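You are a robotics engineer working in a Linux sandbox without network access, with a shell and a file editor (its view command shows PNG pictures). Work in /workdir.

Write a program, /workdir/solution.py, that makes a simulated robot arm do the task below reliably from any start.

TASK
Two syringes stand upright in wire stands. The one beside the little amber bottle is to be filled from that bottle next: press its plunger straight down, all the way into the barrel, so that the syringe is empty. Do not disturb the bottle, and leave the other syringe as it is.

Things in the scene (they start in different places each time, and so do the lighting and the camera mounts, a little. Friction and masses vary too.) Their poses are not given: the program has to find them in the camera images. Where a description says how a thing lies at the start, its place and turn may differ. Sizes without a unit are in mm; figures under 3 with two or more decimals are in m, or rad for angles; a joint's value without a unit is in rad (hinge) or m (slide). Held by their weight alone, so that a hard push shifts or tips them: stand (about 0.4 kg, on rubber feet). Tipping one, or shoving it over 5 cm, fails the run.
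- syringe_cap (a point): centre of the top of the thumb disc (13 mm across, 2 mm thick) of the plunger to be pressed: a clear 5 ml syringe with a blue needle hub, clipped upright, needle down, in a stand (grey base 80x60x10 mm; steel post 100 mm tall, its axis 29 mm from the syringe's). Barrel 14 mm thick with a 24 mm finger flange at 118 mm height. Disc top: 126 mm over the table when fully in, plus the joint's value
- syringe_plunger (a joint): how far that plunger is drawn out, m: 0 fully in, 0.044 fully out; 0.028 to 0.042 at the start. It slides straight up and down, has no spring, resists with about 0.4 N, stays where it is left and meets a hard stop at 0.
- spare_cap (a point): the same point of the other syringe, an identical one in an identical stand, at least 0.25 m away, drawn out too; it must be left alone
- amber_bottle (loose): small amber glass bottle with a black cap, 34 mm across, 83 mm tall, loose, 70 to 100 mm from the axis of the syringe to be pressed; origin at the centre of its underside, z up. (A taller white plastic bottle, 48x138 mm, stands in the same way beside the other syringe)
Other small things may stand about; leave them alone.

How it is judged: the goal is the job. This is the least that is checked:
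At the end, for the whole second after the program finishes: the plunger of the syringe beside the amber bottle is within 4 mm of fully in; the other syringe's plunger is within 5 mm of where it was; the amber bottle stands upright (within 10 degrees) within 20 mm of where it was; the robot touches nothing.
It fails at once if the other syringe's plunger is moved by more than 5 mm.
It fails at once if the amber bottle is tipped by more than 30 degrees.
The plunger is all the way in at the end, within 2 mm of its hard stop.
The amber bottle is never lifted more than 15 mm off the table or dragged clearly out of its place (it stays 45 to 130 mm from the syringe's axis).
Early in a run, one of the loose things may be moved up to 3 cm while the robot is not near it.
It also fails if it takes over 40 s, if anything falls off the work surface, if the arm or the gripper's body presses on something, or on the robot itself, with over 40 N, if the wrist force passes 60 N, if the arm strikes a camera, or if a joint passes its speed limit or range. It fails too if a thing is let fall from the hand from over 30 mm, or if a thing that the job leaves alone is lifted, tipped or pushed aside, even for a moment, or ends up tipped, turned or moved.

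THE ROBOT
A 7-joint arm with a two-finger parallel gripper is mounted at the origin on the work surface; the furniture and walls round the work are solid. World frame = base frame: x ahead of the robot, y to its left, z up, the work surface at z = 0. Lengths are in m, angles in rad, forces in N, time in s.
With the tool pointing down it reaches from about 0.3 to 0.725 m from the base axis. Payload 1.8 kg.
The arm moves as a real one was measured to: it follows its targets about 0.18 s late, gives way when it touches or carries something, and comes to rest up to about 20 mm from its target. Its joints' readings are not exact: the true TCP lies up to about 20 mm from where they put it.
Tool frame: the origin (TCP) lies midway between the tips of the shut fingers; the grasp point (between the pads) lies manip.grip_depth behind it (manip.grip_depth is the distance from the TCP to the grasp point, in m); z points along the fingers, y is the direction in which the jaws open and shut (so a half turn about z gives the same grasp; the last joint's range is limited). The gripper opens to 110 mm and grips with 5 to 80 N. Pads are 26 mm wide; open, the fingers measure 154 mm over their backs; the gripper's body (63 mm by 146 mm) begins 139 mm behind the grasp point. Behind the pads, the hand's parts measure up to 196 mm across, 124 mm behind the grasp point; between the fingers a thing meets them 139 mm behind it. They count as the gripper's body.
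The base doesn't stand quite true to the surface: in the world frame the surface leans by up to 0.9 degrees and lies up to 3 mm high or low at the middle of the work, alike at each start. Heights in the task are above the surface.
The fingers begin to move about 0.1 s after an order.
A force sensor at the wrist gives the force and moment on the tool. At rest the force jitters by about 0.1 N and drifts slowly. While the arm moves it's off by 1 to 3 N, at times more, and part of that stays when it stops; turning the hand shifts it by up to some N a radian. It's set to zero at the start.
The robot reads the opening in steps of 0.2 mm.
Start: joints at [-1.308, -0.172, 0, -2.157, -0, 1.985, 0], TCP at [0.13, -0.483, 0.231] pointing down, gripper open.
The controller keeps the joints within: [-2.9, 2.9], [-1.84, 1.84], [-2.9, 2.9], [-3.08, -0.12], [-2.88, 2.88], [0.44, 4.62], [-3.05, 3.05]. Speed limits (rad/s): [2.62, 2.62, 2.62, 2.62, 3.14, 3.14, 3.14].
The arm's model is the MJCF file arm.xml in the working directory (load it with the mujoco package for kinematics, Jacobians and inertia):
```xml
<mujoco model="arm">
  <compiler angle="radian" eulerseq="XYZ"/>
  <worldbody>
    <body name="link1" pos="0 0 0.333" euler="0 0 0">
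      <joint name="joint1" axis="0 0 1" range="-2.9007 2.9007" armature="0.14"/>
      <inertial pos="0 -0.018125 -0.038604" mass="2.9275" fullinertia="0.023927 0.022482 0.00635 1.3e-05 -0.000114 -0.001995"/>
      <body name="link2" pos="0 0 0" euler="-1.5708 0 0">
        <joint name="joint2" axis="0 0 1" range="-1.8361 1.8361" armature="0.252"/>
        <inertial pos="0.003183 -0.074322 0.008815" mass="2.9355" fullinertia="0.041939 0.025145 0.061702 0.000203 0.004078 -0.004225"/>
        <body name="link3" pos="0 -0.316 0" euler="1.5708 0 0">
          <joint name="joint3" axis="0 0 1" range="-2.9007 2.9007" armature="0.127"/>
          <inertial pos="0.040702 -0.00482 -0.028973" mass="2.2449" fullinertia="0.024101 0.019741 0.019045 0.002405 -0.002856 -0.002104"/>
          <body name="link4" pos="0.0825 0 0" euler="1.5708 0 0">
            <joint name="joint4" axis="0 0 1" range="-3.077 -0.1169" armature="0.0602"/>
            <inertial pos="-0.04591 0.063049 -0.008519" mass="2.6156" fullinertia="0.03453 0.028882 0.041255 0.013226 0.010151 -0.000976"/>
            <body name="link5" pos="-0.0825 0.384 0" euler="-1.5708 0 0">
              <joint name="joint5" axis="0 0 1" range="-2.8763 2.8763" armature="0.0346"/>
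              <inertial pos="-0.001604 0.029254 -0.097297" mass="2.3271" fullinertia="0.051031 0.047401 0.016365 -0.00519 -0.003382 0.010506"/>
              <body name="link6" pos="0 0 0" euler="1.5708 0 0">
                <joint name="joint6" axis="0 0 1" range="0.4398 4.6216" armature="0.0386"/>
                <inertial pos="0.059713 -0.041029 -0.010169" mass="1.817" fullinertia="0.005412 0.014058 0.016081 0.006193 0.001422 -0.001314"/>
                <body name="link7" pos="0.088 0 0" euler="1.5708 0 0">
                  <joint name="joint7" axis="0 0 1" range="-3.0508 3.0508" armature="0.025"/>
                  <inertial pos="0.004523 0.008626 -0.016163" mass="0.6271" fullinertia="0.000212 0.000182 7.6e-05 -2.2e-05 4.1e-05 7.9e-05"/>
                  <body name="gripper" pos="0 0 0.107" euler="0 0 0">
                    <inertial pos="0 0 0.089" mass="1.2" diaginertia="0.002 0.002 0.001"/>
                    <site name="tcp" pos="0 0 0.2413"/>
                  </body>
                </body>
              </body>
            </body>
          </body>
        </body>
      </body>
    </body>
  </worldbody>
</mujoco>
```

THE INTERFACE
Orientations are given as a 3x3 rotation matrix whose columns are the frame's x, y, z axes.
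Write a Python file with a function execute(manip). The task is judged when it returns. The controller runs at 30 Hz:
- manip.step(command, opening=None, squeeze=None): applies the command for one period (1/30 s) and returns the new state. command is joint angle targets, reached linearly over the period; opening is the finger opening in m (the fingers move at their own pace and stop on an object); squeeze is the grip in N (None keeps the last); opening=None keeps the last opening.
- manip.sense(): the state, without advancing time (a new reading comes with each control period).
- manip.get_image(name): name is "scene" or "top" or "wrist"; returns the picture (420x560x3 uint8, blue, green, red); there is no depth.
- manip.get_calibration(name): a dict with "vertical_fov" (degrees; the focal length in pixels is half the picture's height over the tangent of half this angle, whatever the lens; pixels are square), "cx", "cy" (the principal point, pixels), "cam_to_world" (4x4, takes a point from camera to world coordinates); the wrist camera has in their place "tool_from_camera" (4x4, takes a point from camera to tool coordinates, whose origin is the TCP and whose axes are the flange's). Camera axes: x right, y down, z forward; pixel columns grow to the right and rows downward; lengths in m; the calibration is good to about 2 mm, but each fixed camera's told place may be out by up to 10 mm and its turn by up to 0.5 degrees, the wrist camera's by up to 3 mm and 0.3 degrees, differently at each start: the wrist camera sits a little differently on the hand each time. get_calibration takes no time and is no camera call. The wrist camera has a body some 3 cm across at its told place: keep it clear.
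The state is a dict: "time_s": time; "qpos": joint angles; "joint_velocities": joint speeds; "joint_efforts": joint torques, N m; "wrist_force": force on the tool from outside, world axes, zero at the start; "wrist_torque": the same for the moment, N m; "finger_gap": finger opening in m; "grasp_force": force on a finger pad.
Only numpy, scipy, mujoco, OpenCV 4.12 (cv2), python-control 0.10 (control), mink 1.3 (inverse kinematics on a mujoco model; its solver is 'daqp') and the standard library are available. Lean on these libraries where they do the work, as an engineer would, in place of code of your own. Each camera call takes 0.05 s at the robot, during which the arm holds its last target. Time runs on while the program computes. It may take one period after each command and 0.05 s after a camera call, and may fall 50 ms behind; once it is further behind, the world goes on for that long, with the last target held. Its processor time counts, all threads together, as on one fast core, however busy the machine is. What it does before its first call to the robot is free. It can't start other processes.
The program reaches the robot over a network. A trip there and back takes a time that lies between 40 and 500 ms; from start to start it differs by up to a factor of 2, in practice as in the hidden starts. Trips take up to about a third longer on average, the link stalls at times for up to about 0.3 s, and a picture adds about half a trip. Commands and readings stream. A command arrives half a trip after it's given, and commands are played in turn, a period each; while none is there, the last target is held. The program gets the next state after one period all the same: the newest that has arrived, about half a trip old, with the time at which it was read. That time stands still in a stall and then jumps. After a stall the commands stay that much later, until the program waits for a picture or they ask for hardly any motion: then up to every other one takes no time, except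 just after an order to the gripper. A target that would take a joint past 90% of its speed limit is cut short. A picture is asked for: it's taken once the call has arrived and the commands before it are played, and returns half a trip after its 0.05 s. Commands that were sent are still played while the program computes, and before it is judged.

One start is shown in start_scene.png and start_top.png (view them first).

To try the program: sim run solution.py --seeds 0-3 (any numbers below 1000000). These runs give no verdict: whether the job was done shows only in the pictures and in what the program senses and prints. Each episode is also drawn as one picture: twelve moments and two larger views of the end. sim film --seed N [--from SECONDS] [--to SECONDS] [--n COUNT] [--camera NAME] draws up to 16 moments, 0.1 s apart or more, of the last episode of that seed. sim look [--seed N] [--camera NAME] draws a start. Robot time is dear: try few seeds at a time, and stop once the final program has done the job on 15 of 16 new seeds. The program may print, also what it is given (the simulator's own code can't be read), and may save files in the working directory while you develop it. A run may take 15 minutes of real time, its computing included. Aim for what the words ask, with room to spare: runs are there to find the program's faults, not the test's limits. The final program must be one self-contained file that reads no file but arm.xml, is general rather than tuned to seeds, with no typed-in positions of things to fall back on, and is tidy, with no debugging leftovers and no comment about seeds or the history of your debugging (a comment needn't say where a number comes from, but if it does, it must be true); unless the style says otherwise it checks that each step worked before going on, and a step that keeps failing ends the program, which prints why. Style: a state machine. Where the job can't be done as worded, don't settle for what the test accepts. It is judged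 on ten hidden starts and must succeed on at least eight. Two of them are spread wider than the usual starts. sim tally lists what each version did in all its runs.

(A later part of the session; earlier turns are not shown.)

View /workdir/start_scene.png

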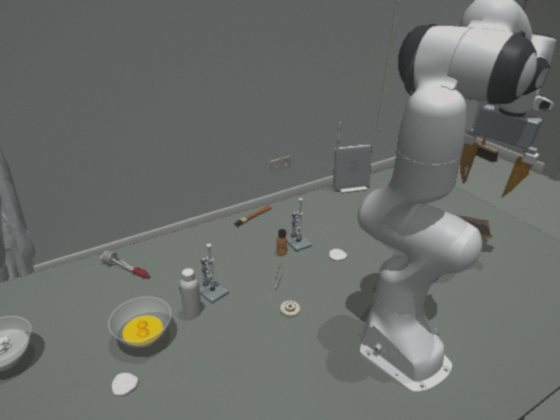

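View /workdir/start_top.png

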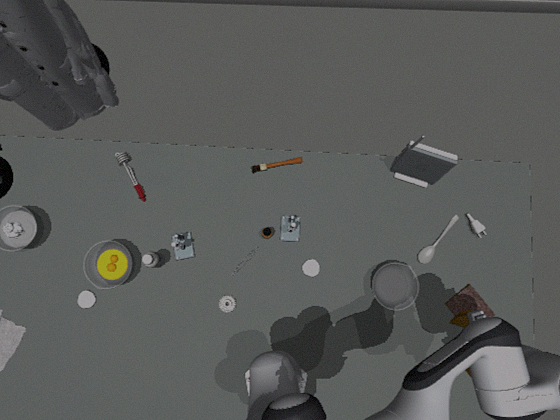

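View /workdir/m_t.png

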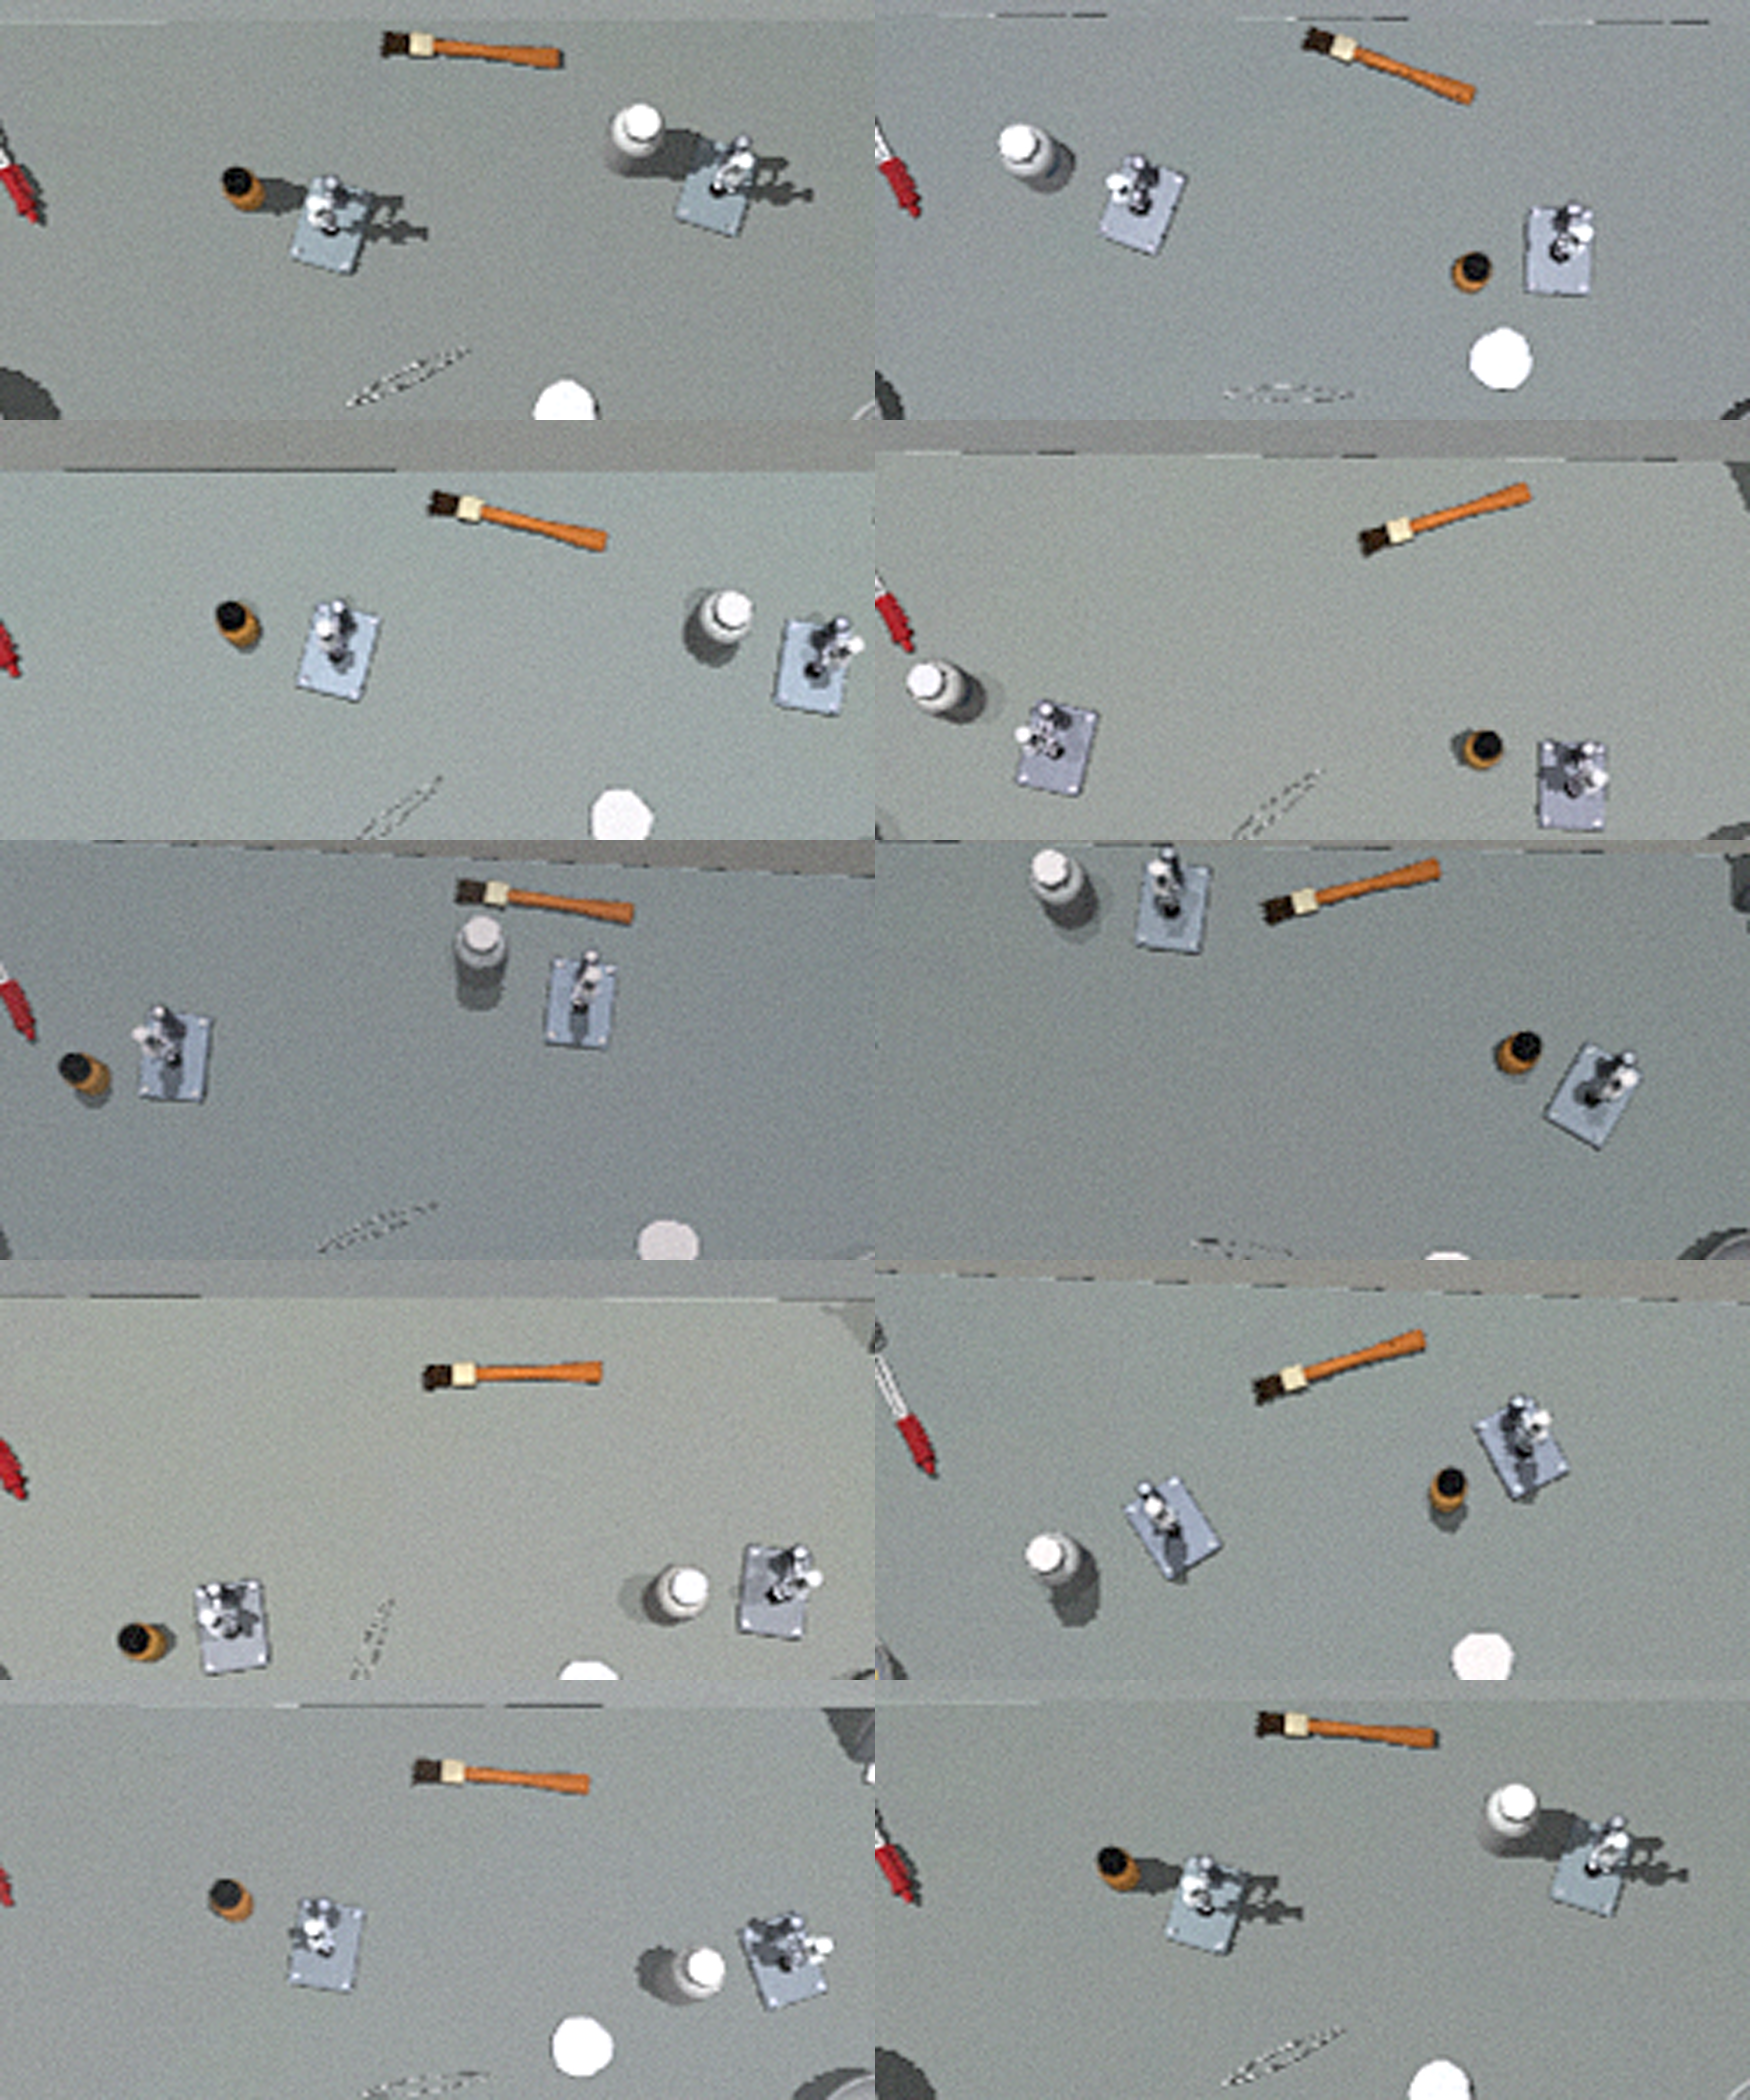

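```bash
cd /workdir; mkdir -p L; time (for s in $(seq 100 159); do f=$(sim look --seed $s --camera top | awk '{print $2}'); mv $f L/top_$s.png; done); cat > v.py <<'E'
import cv2,numpy as np
o=[]
for s in range(100,112):
    im=cv2.imread(f'L/top_{s}.png')
    g=cv2.GaussianBlur(im.astype(np.float32),(0,0),1.0)+4
    bg=cv2.medianBlur(im,61).astype(np.float32)+4
    l=np.log(g/bg)
    b=l[...,0]-0.5*(l[...,1]+l[...,2])
    v=cv2.cvtColor(np.clip(128+b*800,0,255).astype(np.uint8),cv2.COLOR_GRAY2BGR)
    o.append(np.hstack([im[110:320,60:480],v[110:320,60:480]]))
cv2.imwrite('m_t.png',np.vstack([np.hstack(o[2*i:2*i+2]) for i in range(6)]))
E
python v.py
```

View /workdir/m_t.png

```text

real	1m45.643s
user	0m1.610s
sys	0m0.409s
```

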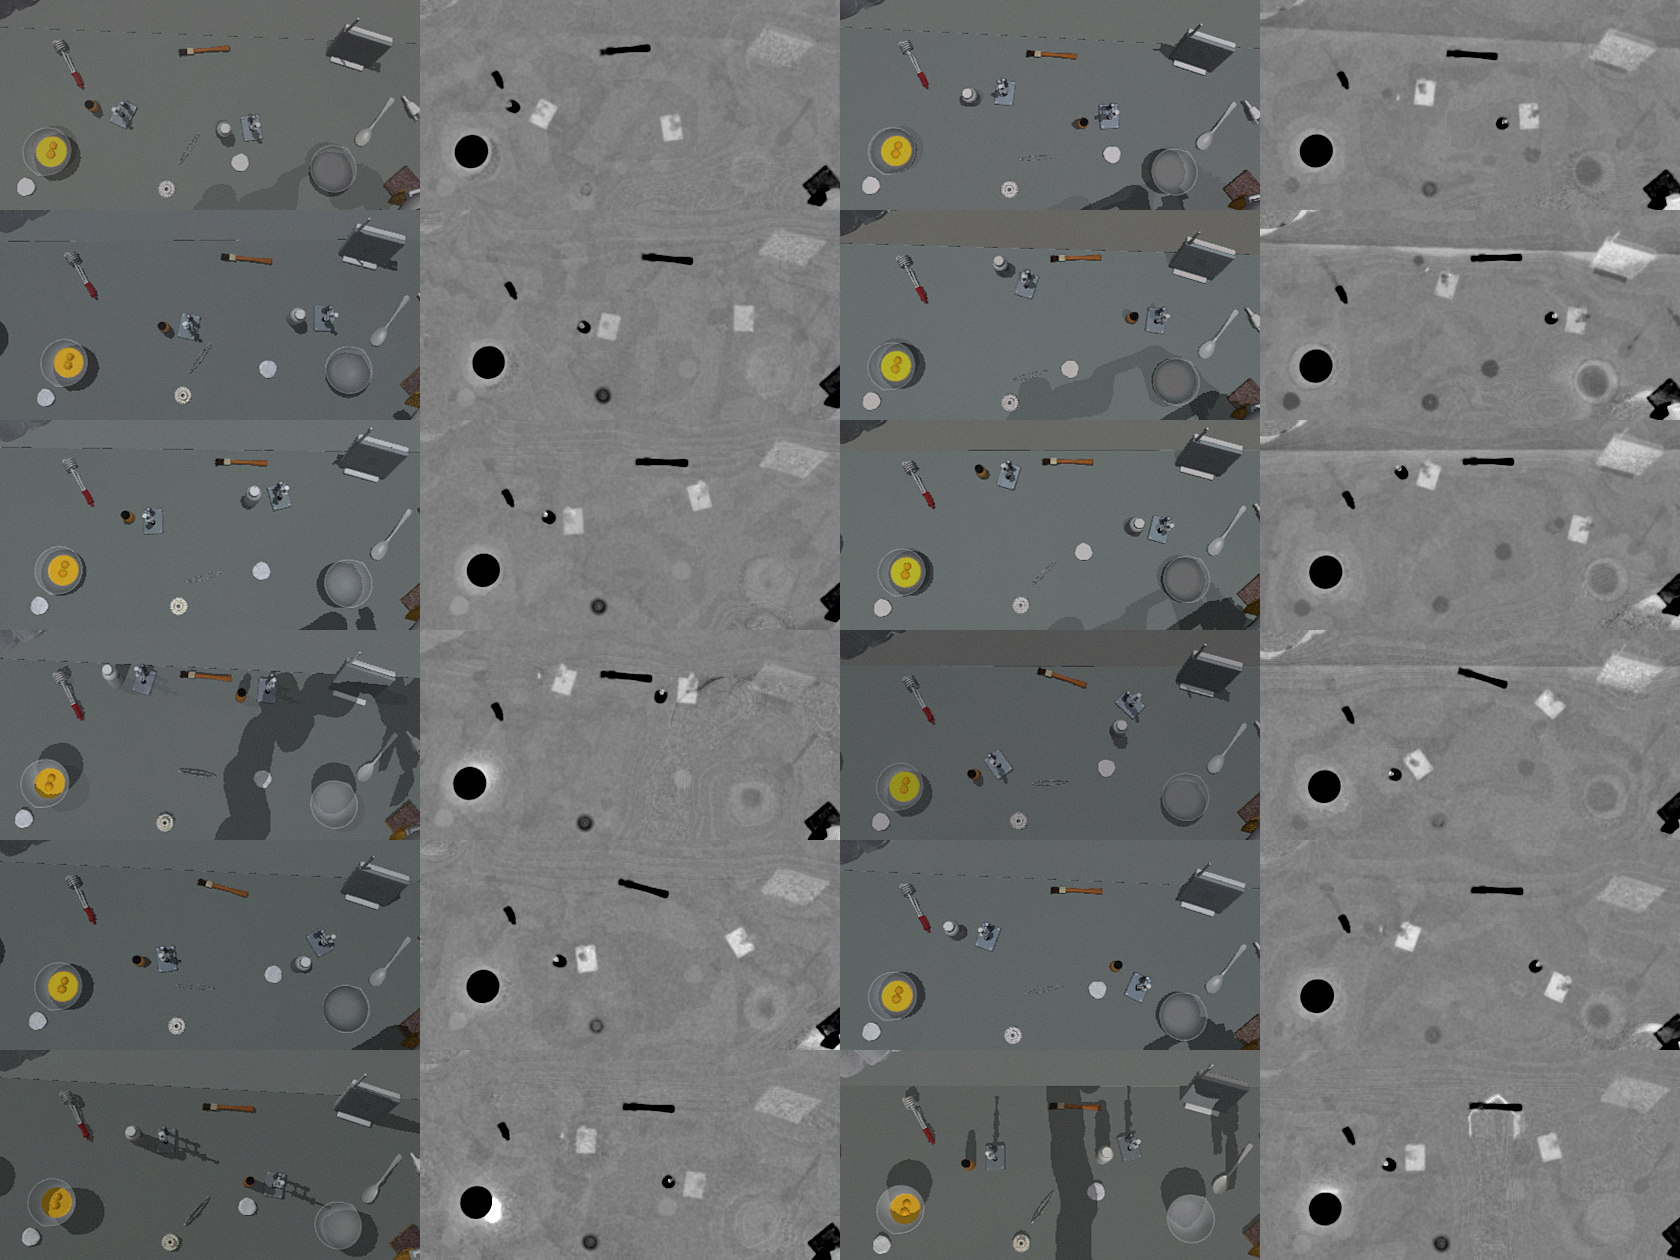

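```bash
cd /workdir; cat > part_cam.py <<'E'
class Camera:
    """A pinhole camera at a pose (4x4, camera to some outer frame)."""

    def __init__(self, calibration, pose):
        self.focal = IMAGE_HEIGHT / 2 / np.tan(np.radians(calibration["vertical_fov"]) / 2)
        self.centre = np.array([calibration["cx"], calibration["cy"]])
        self.rotation, self.position = np.array(pose)[:3, :3], np.array(pose)[:3, 3]

    def project(self, points):
        local = (np.asarray(points) - self.position) @ self.rotation
        return self.centre + self.focal * local[..., :2] / local[..., 2:]

    def ray(self, pixel):
        direction = self.rotation @ np.append((np.asarray(pixel) - self.centre) / self.focal, 1.0)
        return direction / np.linalg.norm(direction)

    def at_height(self, pixel, height):
        ray = self.ray(pixel)
        return self.position + ray * (height - self.position[2]) / ray[2]

    def plan_view(self, image, height, corner, shape, scale):
        """The picture as it falls on a level plane: rows run along +x from corner, columns along +y."""
        cells = np.float32([[0, 0], [shape[1], 0], [shape[1], shape[0]], [0, shape[0]]])
        points = np.column_stack([corner + cells[:, ::-1] * scale, np.full(4, height)])
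        warp = cv2.getPerspectiveTransform(cells, np.float32(self.project(points)))
        return cv2.warpPerspective(image, warp, shape[::-1], flags=cv2.INTER_LINEAR | cv2.WARP_INVERSE_MAP,
                                   borderMode=cv2.BORDER_REPLICATE)


def blueness(image):
    """Log ratio of blue to the other colours; shadows hardly change it."""
    logs = np.log(cv2.GaussianBlur(image.astype(np.float32), (0, 0), 1.0) + 4)
    return logs[..., 0] - (logs[..., 1] + logs[..., 2]) / 2


def find_amber_bottles(image, camera):
    """Places (x, y) of bottle-sized amber blobs that have a black cap on top."""
    smooth = cv2.GaussianBlur(image, (0, 0), 0.7)
    hue, saturation, value = cv2.split(cv2.cvtColor(smooth, cv2.COLOR_BGR2HSV))
    amber = (hue >= 6) & (hue <= 26) & (saturation > 100) & (value > 25)
    count, labels, stats, centres = cv2.connectedComponentsWithStats(amber.astype(np.uint8))
    table = np.median(value)
    bottles = []
    for i in range(1, count):
        body = camera.at_height(centres[i], BOTTLE_HEIGHT / 2)
        pixel_size = np.linalg.norm(body - camera.position) / camera.focal
        extent = stats[i, 2:4].max() * pixel_size
        if not 0.6 * BOTTLE_WIDTH < extent < 1.8 * BOTTLE_WIDTH or stats[i, cv2.CC_STAT_AREA] < 12:
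            continue
        near = cv2.circle(np.zeros_like(value), np.int32(np.rint(centres[i])), int(0.03 / pixel_size), 1, -1)
        rows, columns = np.nonzero((near > 0) & (labels != i) & (value < 0.3 * table))
        if len(rows) * pixel_size ** 2 > 1e-4:
            bottles.append(camera.at_height((columns.mean(), rows.mean()), BOTTLE_HEIGHT)[:2])
    return bottles


def find_stand(image, camera, bottle):
    """The best match to a stand's blue-grey base round the bottle: its centre (x, y) and its contrast."""
    scale, half = 0.0025, 88
    corner = bottle - half * scale
    blue = camera.plan_view(blueness(image), BASE_SIZE[2], corner, (2 * half, 2 * half), scale)
    blue = np.clip(blue - np.median(blue), -0.01, 0.1)
    x, y = np.mgrid[-26:27, -26:27] * scale
    match = np.full(blue.shape, -np.inf, np.float32)
    for turn in np.radians(np.arange(0, 180, 15)):
        outside = np.maximum(abs(x * np.cos(turn) + y * np.sin(turn)) - BASE_SIZE[0] / 2,
                             abs(y * np.cos(turn) - x * np.sin(turn)) - BASE_SIZE[1] / 2)
        base, rim = outside <= 0, (outside > 0) & (outside < 0.012)
        match = np.maximum(match, cv2.filter2D(blue, -1, np.float32(base / base.sum() - rim / rim.sum())))
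    distance = np.hypot(*(np.indices(blue.shape) - half)) * scale
    match[(distance < BOTTLE_RANGE[0]) | (distance > BOTTLE_RANGE[1])] = -np.inf
    best = np.unravel_index(match.argmax(), match.shape)
    return corner + np.array(best) * scale, float(match[best])
E
cat > hdr.py <<'E'
import cv2, numpy as np, pickle
IMAGE_HEIGHT=420; BOTTLE_HEIGHT=0.083; BOTTLE_WIDTH=0.034; BASE_SIZE=(0.08,0.06,0.01); BOTTLE_RANGE=(0.035,0.14)
exec(open('part_cam.py').read())
E
cat > v.py <<'E'
from hdr import *
import time
c=pickle.load(open('d/p0.pkl','rb'))[0]['top']; cam=Camera(c,c['cam_to_world'])
o=[]
for s in range(100,160):
    im=cv2.imread(f'L/top_{s}.png'); t=time.time()
    r=[(b,)+find_stand(im,cam,b) for b in find_amber_bottles(im,cam)]
    print(s,[(b.round(3).tolist(),st.round(3).tolist(),round(sc,3),round(float(np.linalg.norm(b-st)),3)) for b,st,sc in r],round(time.time()-t,3))
    for b,st,sc in r:
        cv2.circle(im,np.int32(cam.project([*st,0.01])),18,(0,255,0)); cv2.circle(im,np.int32(cam.project([*b,0.08])),10,(0,0,255))
    o.append(im[130:290,130:410])
cv2.imwrite('m_t.png',np.vstack([np.hstack(o[6*i:6*i+6]) for i in range(10)]))
E
python v.py
```

View /workdir/m_t.png

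```text
100 [] 0.005
101 [([0.403, -0.055], [0.423, -0.138], 0.058, 0.085)] 0.044
102 [([0.431, 0.193], [0.431, 0.118], 0.049, 0.075)] 0.027
103 [([0.447, -0.209], [0.439, -0.289], 0.046, 0.08)] 0.027
104 [([0.497, 0.303], [0.484, 0.228], 0.051, 0.076)] 0.027
105 [([0.639, 0.259], [0.629, 0.177], 0.059, 0.083)] 0.027
106 [([0.587, -0.055], [0.602, -0.143], 0.062, 0.089)] 0.033
107 [([0.349, 0.286], [0.379, 0.213], 0.069, 0.078)] 0.032
108 [([0.421, 0.271], [0.426, 0.188], 0.072, 0.083)] 0.03
109 [([0.392, -0.158], [0.322, -0.225], 0.07, 0.097)] 0.033
110 [([0.377, -0.073], [0.365, -0.155], 0.045, 0.083)] 0.029
111 [([0.441, 0.303], [0.463, 0.223], 0.065, 0.083)] 0.027
112 [([0.638, 0.198], [0.578, 0.156], 0.057, 0.074)] 0.029
113 [([0.661, 0.192], [0.626, 0.12], 0.052, 0.081)] 0.029
114 [([0.457, -0.231], [0.492, -0.303], 0.06, 0.081)] 0.029
115 [([0.348, -0.128], [0.358, -0.203], 0.069, 0.076)] 0.031
116 [([0.511, 0.301], [0.511, 0.223], 0.054, 0.077)] 0.029
117 [([0.568, 0.279], [0.538, 0.197], 0.063, 0.088)] 0.028
118 [([0.527, -0.283], [0.502, -0.353], 0.056, 0.074)] 0.027
119 [] 0.005
120 [([0.551, 0.178], [0.531, 0.11], 0.064, 0.07)] 0.026
121 [([0.5, 0.2], [0.548, 0.128], 0.07, 0.087)] 0.028
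122 [] 0.005
123 [([0.575, -0.137], [0.547, -0.215], 0.059, 0.082)] 0.028
124 [([0.451, -0.037], [0.501, -0.099], 0.056, 0.08)] 0.031
125 [] 0.006
126 [([0.516, 0.401], [0.561, 0.321], 0.048, 0.092)] 0.028
127 [([0.479, 0.174], [0.539, 0.096], 0.048, 0.098)] 0.028
128 [([0.386, -0.121], [0.389, -0.211], 0.069, 0.09)] 0.03
129 [([0.561, -0.145], [0.591, -0.215], 0.077, 0.076)] 0.029
130 [([0.556, -0.056], [0.611, -0.121], 0.05, 0.085)] 0.028
131 [([0.47, 0.38], [0.427, 0.305], 0.063, 0.086)] 0.03
132 [([0.441, -0.174], [0.453, -0.264], 0.056, 0.091)] 0.03
133 [] 0.005
134 [([0.472, -0.163], [0.487, -0.251], 0.048, 0.089)] 0.027
135 [([0.563, 0.149], [0.571, 0.069], 0.07, 0.08)] 0.028
136 [([0.537, 0.251], [0.514, 0.171], 0.045, 0.083)] 0.027
137 [([0.4, 0.267], [0.438, 0.187], 0.048, 0.088)] 0.027
138 [] 0.004
139 [([0.557, 0.28], [0.515, 0.22], 0.058, 0.074)] 0.027
140 [([0.59, 0.347], [0.557, 0.277], 0.073, 0.077)] 0.027
141 [([0.501, -0.199], [0.454, -0.271], 0.07, 0.087)] 0.028
142 [([0.457, -0.126], [0.502, -0.193], 0.054, 0.081)] 0.028
143 [([0.559, 0.287], [0.589, 0.21], 0.062, 0.083)] 0.03
144 [] 0.004
145 [([0.697, 0.356], [0.649, 0.296], 0.059, 0.077)] 0.029
146 [([0.337, 0.344], [0.402, 0.276], 0.068, 0.094)] 0.025
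147 [([0.514, -0.194], [0.534, -0.279], 0.06, 0.087)] 0.025
148 [([0.479, 0.034], [0.504, -0.046], 0.042, 0.084)] 0.027
149 [([0.363, 0.339], [0.38, 0.251], 0.048, 0.089)] 0.028
150 [([0.44, 0.268], [0.453, 0.183], 0.066, 0.086)] 0.029
151 [([0.489, -0.037], [0.521, -0.102], 0.036, 0.073)] 0.024
152 [([0.458, -0.13], [0.436, -0.215], 0.05, 0.088)] 0.026
153 [([0.386, 0.313], [0.461, 0.253], 0.067, 0.096)] 0.026
154 [([0.485, 0.319], [0.488, 0.239], 0.067, 0.08)] 0.026
155 [([0.643, 0.28], [0.638, 0.2], 0.065, 0.08)] 0.026
156 [([0.388, -0.044], [0.39, -0.139], 0.065, 0.095)] 0.026
157 [([0.534, -0.086], [0.517, -0.156], 0.039, 0.072)] 0.028
158 [] 0.003
159 [([0.502, -0.145], [0.477, -0.218], 0.047, 0.077)] 0.026
```

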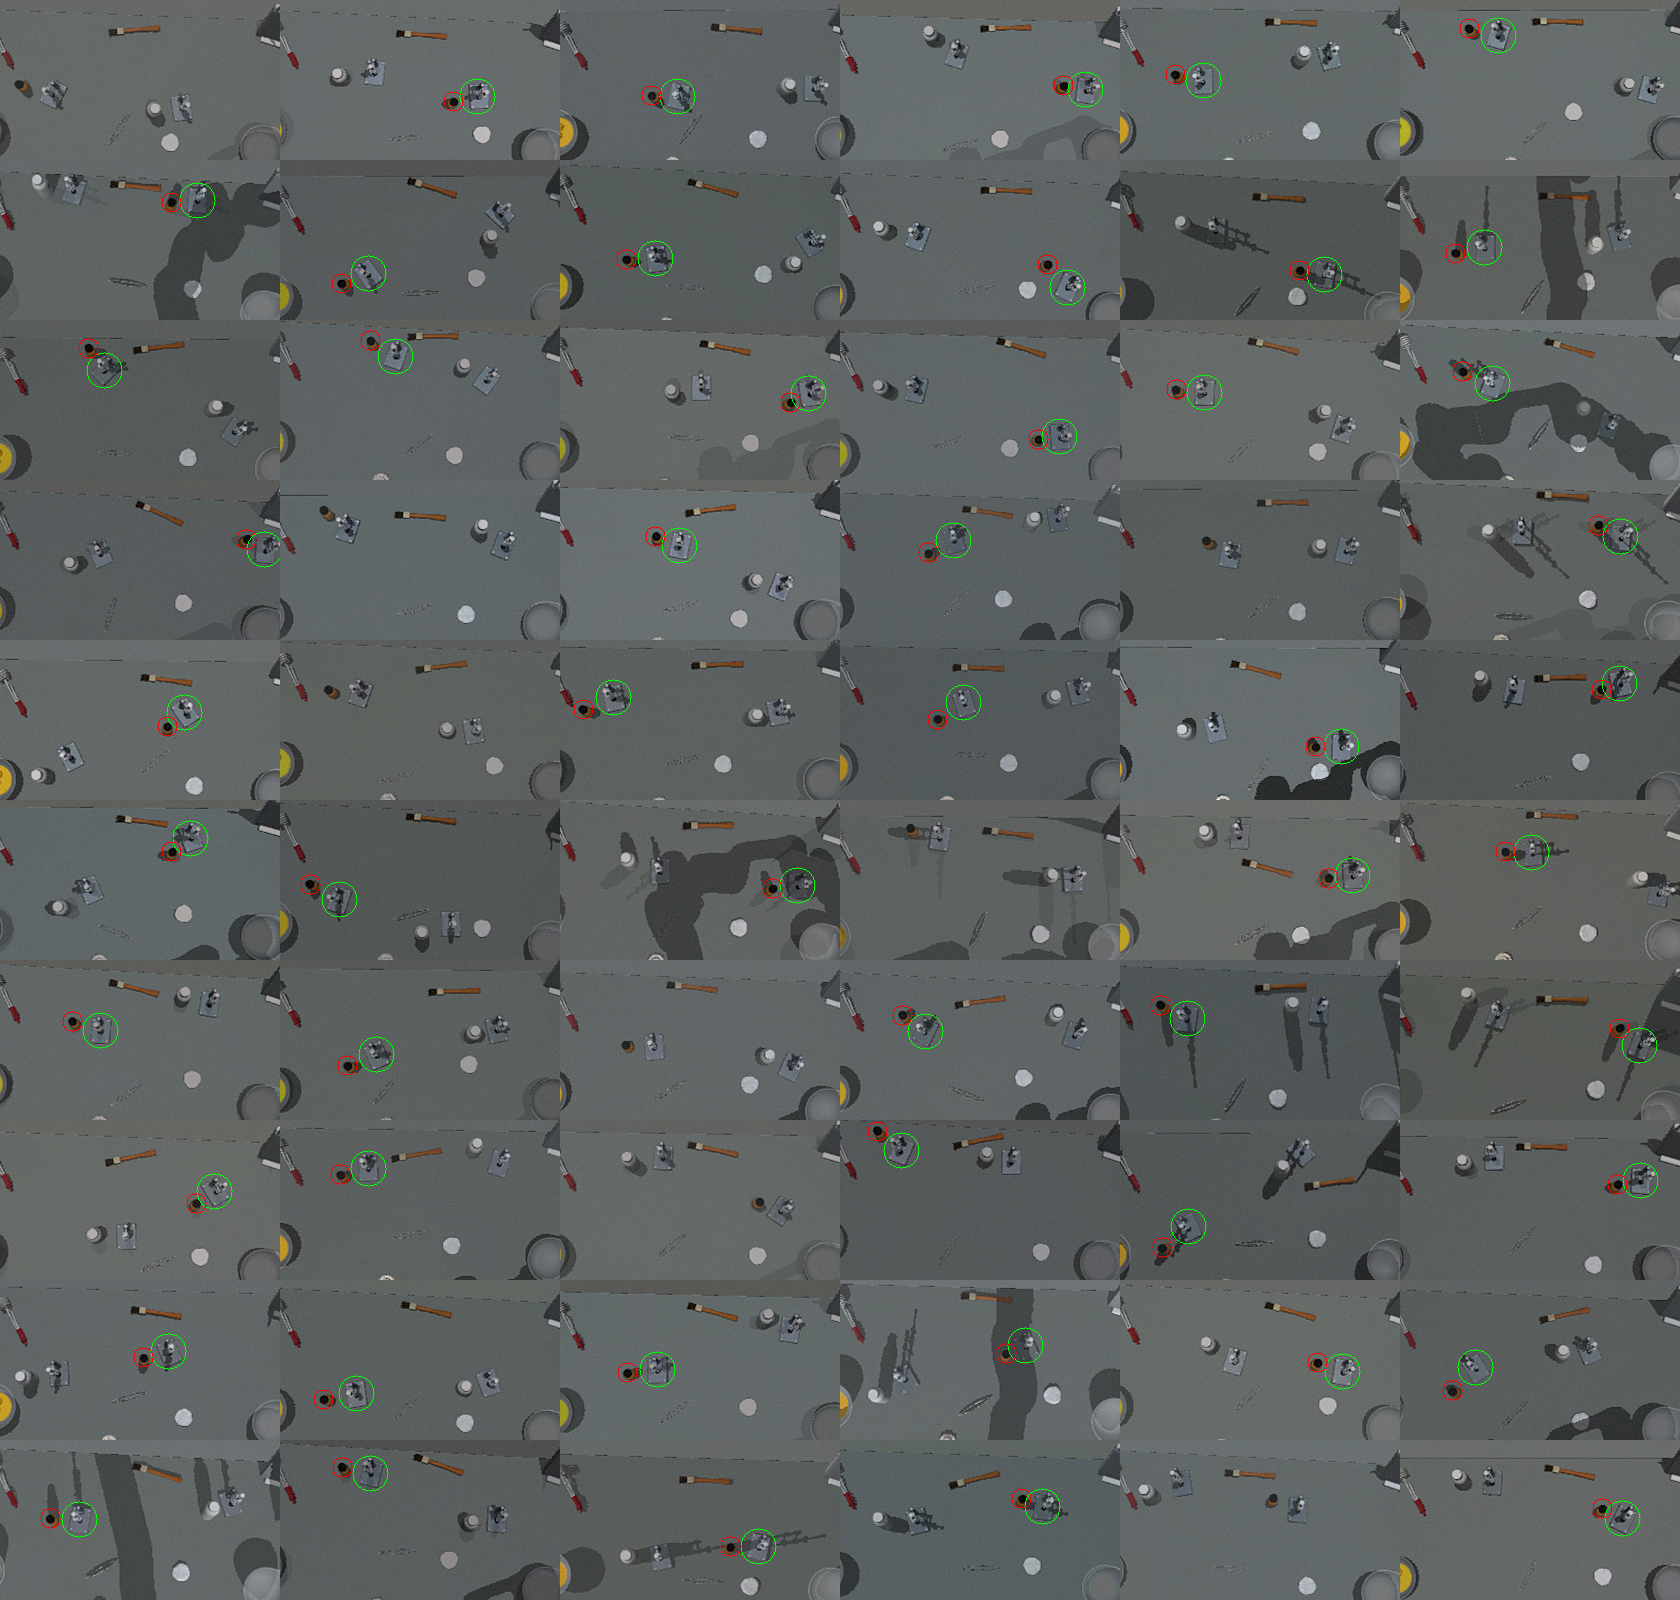

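```bash
cd /workdir; sed -i 's/value < 0.3 \* table/value < 0.5 * table/; s/(near > 0) \& (labels != i)/(near > 0) \& ~amber/' part_cam.py; python v.py | awk 'length($0)<30 || length($0)>75'
cat > p1.py <<'E'
import cv2, numpy as np, pickle, mink, mujoco
IMAGE_HEIGHT=420; BOTTLE_HEIGHT=0.083; BOTTLE_WIDTH=0.034; BASE_SIZE=(0.08,0.06,0.01); BOTTLE_RANGE=(0.035,0.14)
E
cat part_cam.py >> p1.py; cat >> p1.py <<'E'
model=mujoco.MjModel.from_xml_path('arm.xml'); cfg=mink.Configuration(model)
task=mink.FrameTask('tcp','site',1.0,1.0,lm_damping=1e-3); post=mink.PostureTask(model,cost=[0,0,0.05,0,0,0,0])
post.set_target(np.zeros(7))
def fk(q):
    cfg.update(q); return cfg.get_transform_frame_to_world('tcp','site').as_matrix()
def ik(p,yaw,q,n=3):
    c,s=np.cos(yaw),np.sin(yaw); T=np.eye(4); T[:3,:3]=[[c,s,0],[s,-c,0],[0,0,-1]]; T[:3,3]=p
    task.set_target(mink.SE3.from_matrix(T)); cfg.update(q)
    for i in range(n): cfg.integrate_inplace(mink.solve_ik(cfg,[task,post],1.0,'daqp',damping=1e-5),1.0)
    return cfg.q.copy()
def execute(manip):
    np.set_printoptions(precision=4,suppress=True)
    cal={n:manip.get_calibration(n) for n in ('scene','top','wrist')}
    top=manip.get_image('top'); cam=Camera(cal['top'],cal['top']['cam_to_world'])
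    b=find_amber_bottles(top,cam)[0]; st,_=find_stand(top,cam,b); print(b,st)
    log=[]; shots=[]
    q=manip.sense()['qpos'].copy(); yaw=np.arctan2(st[1],st[0])
    def go(q1,T,hold):
        nonlocal q
        n=int(T*30)
        for i in range(n+int(hold*30)):
            u=min(1,(i+1)/n); c=q+(q1-q)*(10*u**3-15*u**4+6*u**5)
            log.append((c,manip.step(c,opening=0.0)))
        q=q1
    r=np.array([np.cos(yaw),np.sin(yaw)]); t=np.array([-r[1],r[0]])
    for k,(dr,dt,z) in enumerate([(0,0,.27),(-.04,0,.27),(-.04,0,.22),(-.02,0,.21),(0,0,.21),(-0.02,.05,.21),(-0.02,-.05,.21),(-.08,0,.21),(-.08,0,.17)]):
        p=np.array([*(st+dr*r+dt*t),z]); q1=ik(p,yaw,q,30)
        go(q1,2.5 if k==0 else 1.0,1.0)
        im=manip.get_image('wrist'); s=manip.sense(); shots.append((im,s,None))
        print(s['time_s'],p,fk(s['qpos'])[:3,3]-p,s['qpos']-q1,s['wrist_force'])
    pickle.dump((cal,b,st,shots,log,top,manip.get_image('scene')),open(f'd/p1_{int(st[0]*1000)}_{int(st[1]*1000)}.pkl','wb'))
E
sim run p1.py --seeds 2-3; ls d
```

```text
101 [([0.616, 0.106], [0.511, 0.191], 0.064, 0.135), ([0.405, -0.056], [0.425, -0.138], 0.058, 0.085), ([0.006, -0.517], [-0.024, -0.384], 0.028, 0.136)] 0.067
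105 [([0.639, 0.26], [0.629, 0.175], 0.059, 0.086), ([0.043, -0.576], [0.003, -0.451], 0.034, 0.131)] 0.047
117 [([0.653, 0.014], [0.701, -0.036], 0.004, 0.069), ([0.568, 0.28], [0.536, 0.197], 0.063, 0.089)] 0.048
121 [([0.498, 0.202], [0.548, 0.129], 0.07, 0.088), ([0.191, -0.488], [0.141, -0.618], 0.012, 0.139)] 0.047
124 [([0.602, 0.029], [0.517, -0.081], 0.026, 0.139), ([0.451, -0.038], [0.501, -0.098], 0.056, 0.078)] 0.045
128 [([0.649, 0.119], [0.694, 0.039], 0.007, 0.092), ([0.393, -0.116], [0.388, -0.211], 0.069, 0.095)] 0.047
130 [([0.557, -0.056], [0.612, -0.119], 0.05, 0.083), ([0.051, -0.53], [0.028, -0.435], 0.03, 0.098)] 0.048
132 [([0.642, 0.083], [0.534, 0.171], 0.031, 0.139), ([0.44, -0.175], [0.453, -0.265], 0.055, 0.091)] 0.047
134 [([0.529, 0.089], [0.624, 0.109], 0.048, 0.097), ([0.473, -0.163], [0.488, -0.25], 0.048, 0.089)] 0.046
152 [([0.64, 0.017], [0.53, 0.102], 0.008, 0.139), ([0.459, -0.13], [0.437, -0.215], 0.05, 0.088)] 0.048
159 [([0.635, 0.019], [0.61, 0.157], 0.007, 0.14), ([0.5, -0.143], [0.478, -0.218], 0.047, 0.078)] 0.054
seed 2: ran (23.05 s)
  peaks (forces smoothed over 0.04 s; joint_speed as a share of its limit): {'wrist_N': 1.56, 'joint_speed': 0.46}
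  printed:
    [0.5466 0.2252] [0.5191 0.1577]
    3.8 [0.5191 0.1577 0.27  ] [ 0.0012  0.0009 -0.0071] [-0.0063 -0.0068  0.0072 -0.0289  0.      0.0349  0.0027] [0.1311 0.1365 0.0903]
    6.0 [0.4808 0.1461 0.27  ] [ 0.0079  0.0028 -0.0055] [-0.0063  0.0288  0.0073  0.0172  0.      0.0101  0.0027] [-0.054   0.2773  0.1076]
    8.1917 [0.4808 0.1461 0.22  ] [-0.0025 -0.0005 -0.0032] [-0.0063  0.0156  0.0071  0.0133  0.     -0.019   0.0027] [-0.0799  0.4193 -0.0354]
    10.3833 [0.4999 0.1519 0.21  ] [-0.0073 -0.0019 -0.0055] [-0.0063 -0.0025  0.0071 -0.0136  0.     -0.0051  0.0027] [-0.2551  0.4107  0.307 ]
    12.5833 [0.5191 0.1577 0.21  ] [-0.0054 -0.0012 -0.0058] [-0.0063 -0.0032  0.0071 -0.0171  0.      0.0048  0.0027] [-0.0353  0.0898  0.0601]
    14.7583 [0.4854 0.1997 0.21  ] [ 0.0056  0.001  -0.0064] [-0.0091  0.0336  0.0069  0.0251  0.     -0.0041 -0.0222] [ 0.1377  0.1295 -0.1533]
    17.0833 [0.5145 0.1041 0.21  ] [ 0.0057 -0.0004 -0.0064] [ 0.0012  0.0336 -0.0041  0.0251  0.     -0.0041  0.0111] [-0.2173  0.4404  0.251 ]
    19.3333 [0.4425 0.1345 0.21  ] [ 0.0012 -0.002  -0.0041] [-0.0047  0.0278 -0.0003  0.0219  0.     -0.0168 -0.0239] [-0.0712  0.3675  0.0383]
    21.525 [0.4425 0.1345 0.17  ] [-0.0022 -0.003  -0.0028] [-0.0047  0.0148 -0.0003  0.0125  0.     -0.0191 -0.0239] [-0.1305  0.1485  0.0718]
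seed 3: ran (22.72 s)
  peaks (forces smoothed over 0.04 s; joint_speed as a share of its limit): {'wrist_N': 1.72, 'joint_speed': 0.43}
  printed:
    [0.6602 0.0514] [0.6477 0.1064]
    3.8 [0.6477 0.1064 0.27  ] [ 0.001   0.0015 -0.0066] [-0.0031 -0.0101  0.0051 -0.0339  0.      0.0349  0.0009] [-0.1654 -0.2226 -0.213 ]
    5.95 [0.6082 0.1    0.27  ] [ 0.0026  0.0017 -0.0055] [-0.0031  0.0327  0.0051  0.0345  0.     -0.0214  0.0009] [-0.0844 -0.0253 -0.2238]
    8.1333 [0.6082 0.1    0.22  ] [-0.0016  0.0009 -0.0039] [-0.0031  0.0179  0.0049  0.0187  0.     -0.0202  0.0009] [-0.3087 -0.2257 -0.1338]
    10.3167 [0.6279 0.1032 0.21  ] [-0.0078 -0.0001 -0.0053] [-0.0031 -0.0052  0.0049 -0.0176  0.     -0.0033  0.0009] [-0.4326 -0.0379 -0.2259]
    12.5167 [0.6477 0.1064 0.21  ] [-0.0016  0.001  -0.0061] [-0.0031 -0.0078  0.0049 -0.0282  0.      0.0255  0.0009] [-0.3332 -0.087  -0.3843]
    14.7 [0.6198 0.1525 0.21  ] [ 0.008   0.0017 -0.0075] [-0.0052  0.035   0.0047  0.0316  0.     -0.0007 -0.0214] [-0.3437  0.0481 -0.0833]
    16.8667 [0.636  0.0539 0.21  ] [ 0.0084 -0.0012 -0.0075] [-0.0021  0.035  -0.0009  0.0316  0.     -0.0007  0.0108] [-0.3157 -0.1828 -0.2988]
    19.0417 [0.5687 0.0935 0.21  ] [ 0.0016 -0.0013 -0.0055] [-0.0021  0.031  -0.0005  0.0305  0.     -0.0227 -0.0225] [-0.044  -0.1366 -0.09  ]
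    21.225 [0.5687 0.0935 0.17  ] [-0.0021 -0.0019 -0.0032] [-0.0021  0.0144 -0.0005  0.0147  0.     -0.0197 -0.0224] [-0.4669  0.056   0.0015]
seed 2 drawn, picture: /workdir/pics/film_3_2.png
seed 3 drawn, picture: /workdir/pics/film_3_3.png
2 run
p0.pkl
p0_scene.png
p0_top.png
p0_wrist.png
p1_519_157.pkl
p1_647_106.pkl
```

```bash
cd /workdir; python -c "
import cv2,numpy as np,pickle
cal,b,st,shots,log,top,sc=pickle.load(open('d/p1_519_157.pkl','rb'))
a=[s[0] for s in shots]
cv2.imwrite('m_t.png',np.vstack([np.hstack(a[3*i:3*i+3]) for i in range(3)]))
cal,b,st,shots,log,top,sc=pickle.load(open('d/p1_647_106.pkl','rb'))
a=[s[0] for s in shots]
cv2.imwrite('m_s.png',np.hstack([a[0],a[5],sc]))
"; python -c "import matplotlib; print(matplotlib.__version__)"
```

View /workdir/m_t.png

View /workdir/m_s.png

```text
3.11.2
```

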